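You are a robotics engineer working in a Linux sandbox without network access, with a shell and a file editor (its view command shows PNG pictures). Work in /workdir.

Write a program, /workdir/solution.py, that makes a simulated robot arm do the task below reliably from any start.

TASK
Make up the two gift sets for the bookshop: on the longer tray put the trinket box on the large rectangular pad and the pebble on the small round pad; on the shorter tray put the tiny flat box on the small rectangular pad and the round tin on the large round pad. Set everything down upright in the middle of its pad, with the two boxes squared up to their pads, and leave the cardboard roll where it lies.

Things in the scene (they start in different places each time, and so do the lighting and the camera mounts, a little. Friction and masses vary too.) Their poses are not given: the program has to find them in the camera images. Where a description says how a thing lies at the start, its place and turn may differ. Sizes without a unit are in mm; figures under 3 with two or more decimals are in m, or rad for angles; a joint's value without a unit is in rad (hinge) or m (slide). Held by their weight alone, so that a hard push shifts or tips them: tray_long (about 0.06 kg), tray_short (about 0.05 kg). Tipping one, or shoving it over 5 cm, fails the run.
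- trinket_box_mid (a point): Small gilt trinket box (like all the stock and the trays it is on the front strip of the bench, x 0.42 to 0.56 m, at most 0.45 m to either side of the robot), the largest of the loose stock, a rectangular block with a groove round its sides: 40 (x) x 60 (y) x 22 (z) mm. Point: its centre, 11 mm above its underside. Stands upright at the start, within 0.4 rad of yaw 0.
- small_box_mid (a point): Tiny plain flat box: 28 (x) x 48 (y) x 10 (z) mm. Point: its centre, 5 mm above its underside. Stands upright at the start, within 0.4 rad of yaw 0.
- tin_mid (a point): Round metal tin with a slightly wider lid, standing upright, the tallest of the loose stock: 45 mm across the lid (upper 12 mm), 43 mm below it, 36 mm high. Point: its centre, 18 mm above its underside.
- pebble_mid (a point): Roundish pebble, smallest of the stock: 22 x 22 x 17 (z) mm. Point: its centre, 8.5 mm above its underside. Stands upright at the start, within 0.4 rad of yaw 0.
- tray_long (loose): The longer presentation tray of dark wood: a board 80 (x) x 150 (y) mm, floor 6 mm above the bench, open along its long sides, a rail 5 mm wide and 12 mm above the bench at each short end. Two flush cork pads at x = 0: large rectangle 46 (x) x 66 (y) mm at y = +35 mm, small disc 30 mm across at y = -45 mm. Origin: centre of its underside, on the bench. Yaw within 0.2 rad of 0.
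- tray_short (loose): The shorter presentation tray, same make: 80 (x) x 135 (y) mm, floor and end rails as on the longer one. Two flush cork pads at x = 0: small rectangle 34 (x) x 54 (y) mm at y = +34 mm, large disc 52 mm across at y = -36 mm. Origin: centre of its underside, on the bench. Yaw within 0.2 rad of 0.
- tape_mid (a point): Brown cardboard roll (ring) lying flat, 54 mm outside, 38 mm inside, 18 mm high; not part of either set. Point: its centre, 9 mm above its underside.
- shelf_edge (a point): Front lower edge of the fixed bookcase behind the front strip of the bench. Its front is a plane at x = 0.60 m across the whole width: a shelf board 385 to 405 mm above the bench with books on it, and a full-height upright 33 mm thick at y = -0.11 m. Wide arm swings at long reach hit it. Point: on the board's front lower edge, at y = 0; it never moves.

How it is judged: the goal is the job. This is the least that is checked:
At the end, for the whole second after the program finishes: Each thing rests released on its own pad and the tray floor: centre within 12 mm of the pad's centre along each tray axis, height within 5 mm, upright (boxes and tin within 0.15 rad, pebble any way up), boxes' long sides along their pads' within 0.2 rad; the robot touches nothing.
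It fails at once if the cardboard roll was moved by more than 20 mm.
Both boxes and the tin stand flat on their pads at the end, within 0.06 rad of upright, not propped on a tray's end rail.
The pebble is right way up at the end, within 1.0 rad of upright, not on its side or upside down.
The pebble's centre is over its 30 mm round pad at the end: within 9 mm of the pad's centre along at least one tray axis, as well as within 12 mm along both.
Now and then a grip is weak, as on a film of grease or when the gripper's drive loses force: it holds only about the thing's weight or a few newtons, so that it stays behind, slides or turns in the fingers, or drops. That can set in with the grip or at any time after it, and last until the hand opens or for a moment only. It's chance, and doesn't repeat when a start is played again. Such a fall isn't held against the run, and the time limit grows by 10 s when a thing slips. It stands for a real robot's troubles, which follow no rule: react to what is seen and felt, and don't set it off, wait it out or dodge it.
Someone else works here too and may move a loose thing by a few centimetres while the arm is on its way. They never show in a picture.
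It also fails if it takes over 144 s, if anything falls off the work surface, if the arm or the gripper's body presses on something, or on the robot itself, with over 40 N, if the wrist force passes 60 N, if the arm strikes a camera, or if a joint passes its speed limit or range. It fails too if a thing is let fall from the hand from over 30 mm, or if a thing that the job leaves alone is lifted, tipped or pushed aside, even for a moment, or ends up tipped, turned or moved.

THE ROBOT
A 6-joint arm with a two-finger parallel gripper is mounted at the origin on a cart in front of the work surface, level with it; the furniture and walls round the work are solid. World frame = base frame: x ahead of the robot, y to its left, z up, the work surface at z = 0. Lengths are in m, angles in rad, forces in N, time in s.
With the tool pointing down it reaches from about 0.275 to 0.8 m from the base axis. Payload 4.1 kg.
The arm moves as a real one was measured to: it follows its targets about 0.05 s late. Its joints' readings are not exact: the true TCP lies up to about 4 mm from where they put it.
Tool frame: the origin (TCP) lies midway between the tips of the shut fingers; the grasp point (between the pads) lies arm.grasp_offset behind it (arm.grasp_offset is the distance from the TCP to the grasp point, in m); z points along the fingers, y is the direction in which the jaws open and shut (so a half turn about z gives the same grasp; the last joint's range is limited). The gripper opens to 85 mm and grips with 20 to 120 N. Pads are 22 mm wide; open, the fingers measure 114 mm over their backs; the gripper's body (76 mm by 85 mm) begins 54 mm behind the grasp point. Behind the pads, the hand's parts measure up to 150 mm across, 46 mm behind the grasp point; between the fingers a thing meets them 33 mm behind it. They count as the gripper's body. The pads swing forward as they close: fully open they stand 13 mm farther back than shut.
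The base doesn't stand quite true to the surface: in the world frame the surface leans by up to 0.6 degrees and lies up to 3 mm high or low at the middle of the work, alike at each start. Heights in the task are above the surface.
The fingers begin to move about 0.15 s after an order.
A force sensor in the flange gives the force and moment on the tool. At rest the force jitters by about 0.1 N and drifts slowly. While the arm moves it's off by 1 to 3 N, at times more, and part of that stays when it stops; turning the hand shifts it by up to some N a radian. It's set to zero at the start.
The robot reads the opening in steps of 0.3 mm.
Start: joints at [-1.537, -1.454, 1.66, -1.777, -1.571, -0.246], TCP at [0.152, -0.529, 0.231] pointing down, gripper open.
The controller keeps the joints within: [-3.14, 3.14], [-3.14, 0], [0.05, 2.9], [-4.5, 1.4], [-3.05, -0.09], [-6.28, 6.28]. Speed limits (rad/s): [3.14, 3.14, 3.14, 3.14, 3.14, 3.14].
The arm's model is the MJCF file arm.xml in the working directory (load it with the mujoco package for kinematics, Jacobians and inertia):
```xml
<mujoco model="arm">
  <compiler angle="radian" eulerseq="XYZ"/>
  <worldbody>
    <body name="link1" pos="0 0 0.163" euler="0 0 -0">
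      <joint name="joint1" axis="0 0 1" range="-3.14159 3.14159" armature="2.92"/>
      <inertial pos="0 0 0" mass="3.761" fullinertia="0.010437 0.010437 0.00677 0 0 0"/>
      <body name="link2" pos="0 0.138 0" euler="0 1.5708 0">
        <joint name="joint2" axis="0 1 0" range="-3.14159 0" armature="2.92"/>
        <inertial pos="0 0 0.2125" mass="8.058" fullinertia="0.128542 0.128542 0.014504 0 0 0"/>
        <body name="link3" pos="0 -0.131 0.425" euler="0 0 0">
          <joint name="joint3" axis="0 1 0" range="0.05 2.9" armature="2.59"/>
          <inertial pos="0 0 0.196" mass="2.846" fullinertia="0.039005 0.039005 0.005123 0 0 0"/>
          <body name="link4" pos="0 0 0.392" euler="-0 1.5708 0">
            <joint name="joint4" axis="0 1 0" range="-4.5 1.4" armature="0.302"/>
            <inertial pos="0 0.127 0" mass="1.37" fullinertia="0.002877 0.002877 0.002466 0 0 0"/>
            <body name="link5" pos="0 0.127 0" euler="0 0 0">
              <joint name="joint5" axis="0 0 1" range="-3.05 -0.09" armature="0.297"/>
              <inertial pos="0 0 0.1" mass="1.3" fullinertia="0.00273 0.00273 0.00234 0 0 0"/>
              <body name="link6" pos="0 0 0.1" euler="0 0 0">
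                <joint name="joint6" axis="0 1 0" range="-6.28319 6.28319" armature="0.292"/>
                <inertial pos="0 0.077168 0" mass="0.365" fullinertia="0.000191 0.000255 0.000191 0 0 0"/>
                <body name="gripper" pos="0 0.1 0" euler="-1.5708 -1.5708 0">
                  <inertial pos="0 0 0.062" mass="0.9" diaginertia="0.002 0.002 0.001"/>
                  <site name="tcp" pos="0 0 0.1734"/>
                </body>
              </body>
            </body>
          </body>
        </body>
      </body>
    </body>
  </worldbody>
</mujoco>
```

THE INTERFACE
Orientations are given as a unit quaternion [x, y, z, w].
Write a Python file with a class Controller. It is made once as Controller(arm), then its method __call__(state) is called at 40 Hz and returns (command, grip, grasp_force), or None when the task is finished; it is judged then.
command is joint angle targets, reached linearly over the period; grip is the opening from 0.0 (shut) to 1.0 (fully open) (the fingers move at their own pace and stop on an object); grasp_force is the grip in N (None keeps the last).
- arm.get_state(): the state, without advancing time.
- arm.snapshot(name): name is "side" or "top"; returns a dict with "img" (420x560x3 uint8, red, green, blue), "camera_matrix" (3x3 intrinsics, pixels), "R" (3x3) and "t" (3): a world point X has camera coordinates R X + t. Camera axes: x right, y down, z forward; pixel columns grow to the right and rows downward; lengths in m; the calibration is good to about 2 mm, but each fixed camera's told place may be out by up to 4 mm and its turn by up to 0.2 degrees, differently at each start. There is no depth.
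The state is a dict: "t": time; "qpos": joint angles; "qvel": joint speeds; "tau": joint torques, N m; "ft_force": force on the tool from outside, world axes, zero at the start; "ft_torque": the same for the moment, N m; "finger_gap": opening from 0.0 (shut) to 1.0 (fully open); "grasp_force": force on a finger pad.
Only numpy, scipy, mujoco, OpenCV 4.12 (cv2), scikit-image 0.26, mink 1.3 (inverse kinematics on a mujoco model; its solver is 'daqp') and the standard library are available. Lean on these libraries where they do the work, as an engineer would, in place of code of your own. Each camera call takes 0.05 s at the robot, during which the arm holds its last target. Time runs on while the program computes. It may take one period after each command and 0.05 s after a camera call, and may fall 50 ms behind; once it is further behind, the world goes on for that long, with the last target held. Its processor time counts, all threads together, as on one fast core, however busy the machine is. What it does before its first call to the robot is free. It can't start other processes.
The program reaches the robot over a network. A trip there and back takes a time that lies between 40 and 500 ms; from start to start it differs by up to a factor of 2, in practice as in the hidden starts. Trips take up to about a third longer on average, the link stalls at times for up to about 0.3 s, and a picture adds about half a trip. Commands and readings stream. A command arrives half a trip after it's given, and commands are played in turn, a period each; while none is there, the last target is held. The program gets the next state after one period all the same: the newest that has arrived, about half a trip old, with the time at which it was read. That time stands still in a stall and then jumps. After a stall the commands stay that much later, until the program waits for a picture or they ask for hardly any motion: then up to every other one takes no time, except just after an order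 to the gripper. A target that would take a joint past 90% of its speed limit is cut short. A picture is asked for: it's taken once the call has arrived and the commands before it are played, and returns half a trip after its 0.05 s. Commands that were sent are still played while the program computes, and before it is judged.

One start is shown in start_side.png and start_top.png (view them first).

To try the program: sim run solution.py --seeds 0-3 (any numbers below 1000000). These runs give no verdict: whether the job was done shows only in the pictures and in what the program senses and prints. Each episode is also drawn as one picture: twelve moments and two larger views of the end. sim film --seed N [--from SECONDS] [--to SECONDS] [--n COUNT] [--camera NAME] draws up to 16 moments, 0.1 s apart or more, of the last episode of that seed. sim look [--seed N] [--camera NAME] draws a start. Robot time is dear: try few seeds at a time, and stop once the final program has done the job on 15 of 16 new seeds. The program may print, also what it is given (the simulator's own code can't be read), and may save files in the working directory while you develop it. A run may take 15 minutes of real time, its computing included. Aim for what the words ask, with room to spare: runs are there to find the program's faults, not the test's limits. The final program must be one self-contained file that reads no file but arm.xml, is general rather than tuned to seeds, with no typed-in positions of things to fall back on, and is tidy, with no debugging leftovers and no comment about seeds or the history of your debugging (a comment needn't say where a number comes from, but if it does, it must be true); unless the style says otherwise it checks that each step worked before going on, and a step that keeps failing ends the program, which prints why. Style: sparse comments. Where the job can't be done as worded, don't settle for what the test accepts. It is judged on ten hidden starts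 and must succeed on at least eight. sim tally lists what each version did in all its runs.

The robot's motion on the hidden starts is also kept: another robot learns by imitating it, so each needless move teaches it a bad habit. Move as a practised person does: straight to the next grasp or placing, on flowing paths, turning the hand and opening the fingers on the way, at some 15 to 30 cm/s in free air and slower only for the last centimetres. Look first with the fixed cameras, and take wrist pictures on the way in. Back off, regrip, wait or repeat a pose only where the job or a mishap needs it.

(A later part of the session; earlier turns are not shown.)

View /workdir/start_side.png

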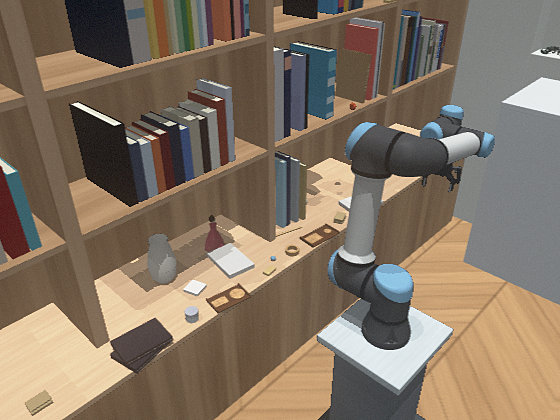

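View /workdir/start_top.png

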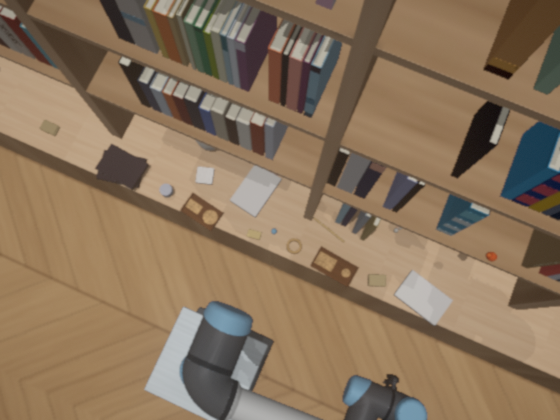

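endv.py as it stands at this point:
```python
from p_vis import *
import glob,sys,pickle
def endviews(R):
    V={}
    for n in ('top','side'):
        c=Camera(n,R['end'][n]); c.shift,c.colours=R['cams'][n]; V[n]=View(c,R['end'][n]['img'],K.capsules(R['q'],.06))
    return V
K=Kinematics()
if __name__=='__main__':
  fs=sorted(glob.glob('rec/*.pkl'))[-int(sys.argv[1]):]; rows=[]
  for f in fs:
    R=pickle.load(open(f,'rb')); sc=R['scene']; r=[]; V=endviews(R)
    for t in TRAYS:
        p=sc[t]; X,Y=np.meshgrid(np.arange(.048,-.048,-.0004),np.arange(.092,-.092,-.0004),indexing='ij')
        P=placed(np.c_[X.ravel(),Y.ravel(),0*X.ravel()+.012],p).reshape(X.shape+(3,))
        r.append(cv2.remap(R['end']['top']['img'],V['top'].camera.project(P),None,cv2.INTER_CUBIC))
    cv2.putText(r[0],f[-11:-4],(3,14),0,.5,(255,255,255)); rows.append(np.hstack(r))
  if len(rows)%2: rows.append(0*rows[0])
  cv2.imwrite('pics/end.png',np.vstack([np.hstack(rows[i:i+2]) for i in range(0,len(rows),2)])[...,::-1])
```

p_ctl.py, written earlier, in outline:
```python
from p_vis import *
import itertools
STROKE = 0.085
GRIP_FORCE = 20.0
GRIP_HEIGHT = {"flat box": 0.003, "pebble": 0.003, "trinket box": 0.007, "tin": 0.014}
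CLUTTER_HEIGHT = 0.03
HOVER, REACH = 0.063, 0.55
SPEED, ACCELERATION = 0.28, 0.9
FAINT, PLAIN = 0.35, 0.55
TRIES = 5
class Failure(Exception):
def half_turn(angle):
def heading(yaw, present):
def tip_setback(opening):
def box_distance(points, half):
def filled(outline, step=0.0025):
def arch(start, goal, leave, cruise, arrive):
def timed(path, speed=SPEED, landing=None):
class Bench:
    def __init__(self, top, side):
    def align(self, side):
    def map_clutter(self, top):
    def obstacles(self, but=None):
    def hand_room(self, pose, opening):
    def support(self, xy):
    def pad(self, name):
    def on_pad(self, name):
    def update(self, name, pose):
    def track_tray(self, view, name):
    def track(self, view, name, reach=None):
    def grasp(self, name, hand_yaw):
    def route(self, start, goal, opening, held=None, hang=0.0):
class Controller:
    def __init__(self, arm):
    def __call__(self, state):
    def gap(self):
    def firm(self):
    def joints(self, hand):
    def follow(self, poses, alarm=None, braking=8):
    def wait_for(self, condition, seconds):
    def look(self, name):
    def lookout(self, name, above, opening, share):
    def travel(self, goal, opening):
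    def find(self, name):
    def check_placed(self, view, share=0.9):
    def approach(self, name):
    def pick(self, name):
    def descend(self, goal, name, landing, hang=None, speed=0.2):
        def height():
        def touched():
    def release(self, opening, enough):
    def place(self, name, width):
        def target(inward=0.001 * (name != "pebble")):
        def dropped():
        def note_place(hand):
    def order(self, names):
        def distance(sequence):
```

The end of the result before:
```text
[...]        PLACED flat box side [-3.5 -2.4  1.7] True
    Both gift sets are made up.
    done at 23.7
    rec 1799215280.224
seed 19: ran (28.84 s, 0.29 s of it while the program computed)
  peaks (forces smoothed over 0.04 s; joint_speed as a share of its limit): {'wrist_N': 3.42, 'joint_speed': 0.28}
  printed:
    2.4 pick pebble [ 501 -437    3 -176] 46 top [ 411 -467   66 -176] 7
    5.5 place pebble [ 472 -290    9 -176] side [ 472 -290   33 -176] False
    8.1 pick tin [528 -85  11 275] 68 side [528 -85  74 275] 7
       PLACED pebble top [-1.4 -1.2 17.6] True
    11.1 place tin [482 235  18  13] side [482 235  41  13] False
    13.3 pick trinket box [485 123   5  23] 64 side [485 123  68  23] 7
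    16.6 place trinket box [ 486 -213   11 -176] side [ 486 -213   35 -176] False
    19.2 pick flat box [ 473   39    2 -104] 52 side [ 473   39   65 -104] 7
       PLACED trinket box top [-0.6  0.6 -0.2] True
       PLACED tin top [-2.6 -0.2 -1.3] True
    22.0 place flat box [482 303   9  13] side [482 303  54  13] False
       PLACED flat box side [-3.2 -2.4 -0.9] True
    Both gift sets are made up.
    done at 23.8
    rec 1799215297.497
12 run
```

```bash
cd /workdir; python endv.py 12; cat > cal.py <<'E'
from endv import *
from p_ctl import half_turn
np.set_printoptions(precision=2,suppress=True,linewidth=200)
A=[];b=[];tag=[]
def E(p): # hand error basis: cx, cy, rotation, radial
    r=np.hypot(*p[:2]); return np.array([[1,0,-p[1],p[0]/r],[0,1,p[0]-.49,p[1]/r]])-np.array([[0,0,0,1],[0,0,0,0]])
for f in sorted(glob.glob('rec/*.pkl'))[-int(sys.argv[1]):]:
    R=pickle.load(open(f,'rb')); V=endviews(R); res={}
    for cam,v in V.items():
        sc=dict(R['scene'])
        for t in TRAYS: sc[t]=v.refine(t,sc,sc[t])[0]
        for n,(t,y) in PADS.items():
            pad=np.r_[sc[t][:2]+rot(sc[t][2])@[0,y],sc[t][2],FLOOR]
            p=v.refine(n,sc,pad)[0]; p=v.refine(n,sc,p)[0]; res.setdefault(n,[]).append(np.r_[(p-pad)[:2]@rot(pad[2])*1000,0 if SHAPES[n].is_round else (p-pad)[2]*100])
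    print(f[-11:-4],*[f'{n[:4]} {r[0].round(1)}{r[1].round(1)}' for n,r in res.items()])
    for n,r in res.items():
        t,y=PADS[n]; e=.65*r[0][:2]+.35*r[1][:2]+[0,np.sign(y)*(n!='pebble')]; e=rot(R['scene'][t][2])@e
        pk,pl=R['pk'][n],R['pl'][n]; a2,b2=rot(pl[3]).T; b1=rot(pk[3])[:,1]
        A+=[a2@E(pl), b2@E(pl)-b1@E(pk)]; b+=[a2@e,b2@e]; tag+=[n+' jaw',n+' free']
A,b,tag=np.array(A),np.array(b),np.array(tag); x=np.linalg.lstsq(A,b,rcond=None)[0]; r=b-A@x
print(x,np.sqrt(np.diag(np.linalg.inv(A.T@A)))*r.std(),b.std(),r.std())
for t in sorted(set(tag)): print(t,b[tag==t].mean().round(1),b[tag==t].std().round(1),r[tag==t].mean().round(1),r[tag==t].std().round(1))
E
python cal.py 12
```

View /workdir/pics/end.png

```text
175.376 trin [-2.1  3.4 -0.9][-2.9  0.9 -1.3] pebb [-2.5 -0.8  0. ][-2.8 -1.4  0. ] flat [0.1 1.  0.2][-2.4  2.4  3.4] tin [0.4 1.4 0. ][-2.   1.9  0. ]
183.342 trin [-0.3  4.1 -1.1][-3.1  2.  -0.6] pebb [-2.  -0.5  0. ][-3.2  0.   0. ] flat [-0.5  3.8  0.3][-1.7  2.9 -0.1] tin [1.2 0.6 0. ][0.7 0.8 0. ]
193.112 trin [ 0.5 -3.9 -1.4][-2.1 -1.  -2.2] pebb [-0.7  3.3  0. ][-1.5  4.2  0. ] flat [-2.1  0.2 -0.1][-3.3 -1.4 -0.2] tin [-1.6  5.1  0. ][-2.3  3.   0. ]
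197.226 trin [-2.8 -1.  -0.7][-4.2 -2.7 -0.7] pebb [-3.4  1.9  0. ][-3.6  0.8  0. ] flat [-0.8  1.9 -0.2][-0.2 -3.5 -1.2] tin [0.  1.9 0. ][-0.  -0.1  0. ]
220.194 trin [ 2.   3.8 -1.3][ 0.6  4.6 -0.9] pebb [0. 3. 0.][-0.7  3.7  0. ] flat [-1.3 -0.8 -6.1][-3.8 -1.3  0.2] tin [-1.9 -0.4  0. ][-2.7 -0.8  0. ]
230.893 trin [-0.6  1.8 -2.6][-2.3  3.   0.8] pebb [-1.   2.2  0. ][-2.   3.6  0. ] flat [-3.5 -0.3 -3.7][-4.4 -1.4 -2.1] tin [-3.   0.4  0. ][-3.  -1.2  0. ]
238.988 trin [ 0.3  1.5 -0.4][-0.7  2.   5. ] pebb [ 2.6 -0.1  0. ][3.  0.6 0. ] flat [-1.4  0.5 -3.3][-3.8  0.4 -1.3] tin [-1.6  0.2  0. ][-1.3 -0.7  0. ]
255.897 trin [-0.2  2.9 -1.8][-1.9  1.2 -0.3] pebb [-3.1 -2.2  0. ][-3.8 -2.   0. ] flat [0.  1.7 4.4][-2.1  2.5  1.6] tin [0.5 0.5 0. ][-1.8  1.3  0. ]
268.108 trin [-0.3 -0.4  0.3][-1.8  1.3  5.9] pebb [-0.3  2.8  0. ][-1.1  5.1  0. ] flat [-0.7 -0.2 -1.3][-3.5  0.4  0.5] tin [-1.4 -0.1  0. ][-2.  -0.3  0. ]
269.907 trin [-2.2 -1.   1.2][-3.1  1.1 -1.3] pebb [-2.  -1.7  0. ][-4.2 -0.4  0. ] flat [-0.2 -0.8  0.4][-1.1  1.   1.8] tin [-0.9  3.1  0. ][-0.5  5.1  0. ]
280.224 trin [-1.6 -2.3  0.4][-1.5 -1.   2.1] pebb [-1.2 -1.1  0. ][-2.1 -1.   0. ] flat [-1.  -1.7 -1.8][-3.3 -2.3  1. ] tin [-1.6  3.3  0. ][-2.2  1.4  0. ]
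297.497 trin [-0.4  0.5 -0.1][-2.4  1.6  1.2] pebb [-1.3 -1.3  0. ][-1.2 -0.9  0. ] flat [-1.4 -0.1 -2.3][-3.6 -0.3 -0.6] tin [-2.4 -0.5  0. ][-2.8 -0.8  0. ]
[-1.42  4.47  3.67 -1.71] [0.16 0.65 0.59 0.25] 2.0026509073056054 1.0788084784088448
flat box free 1.3 1.4 1.3 0.5
flat box jaw -1.7 1.0 0.1 0.4
pebble free 0.7 2.0 0.2 0.9
pebble jaw -1.5 1.6 -0.2 0.8
tin free 0.1 1.6 0.3 1.4
tin jaw -1.2 1.1 0.3 0.6
trinket box free 1.0 2.1 1.2 1.7
trinket box jaw -1.1 2.1 0.0 0.3
```

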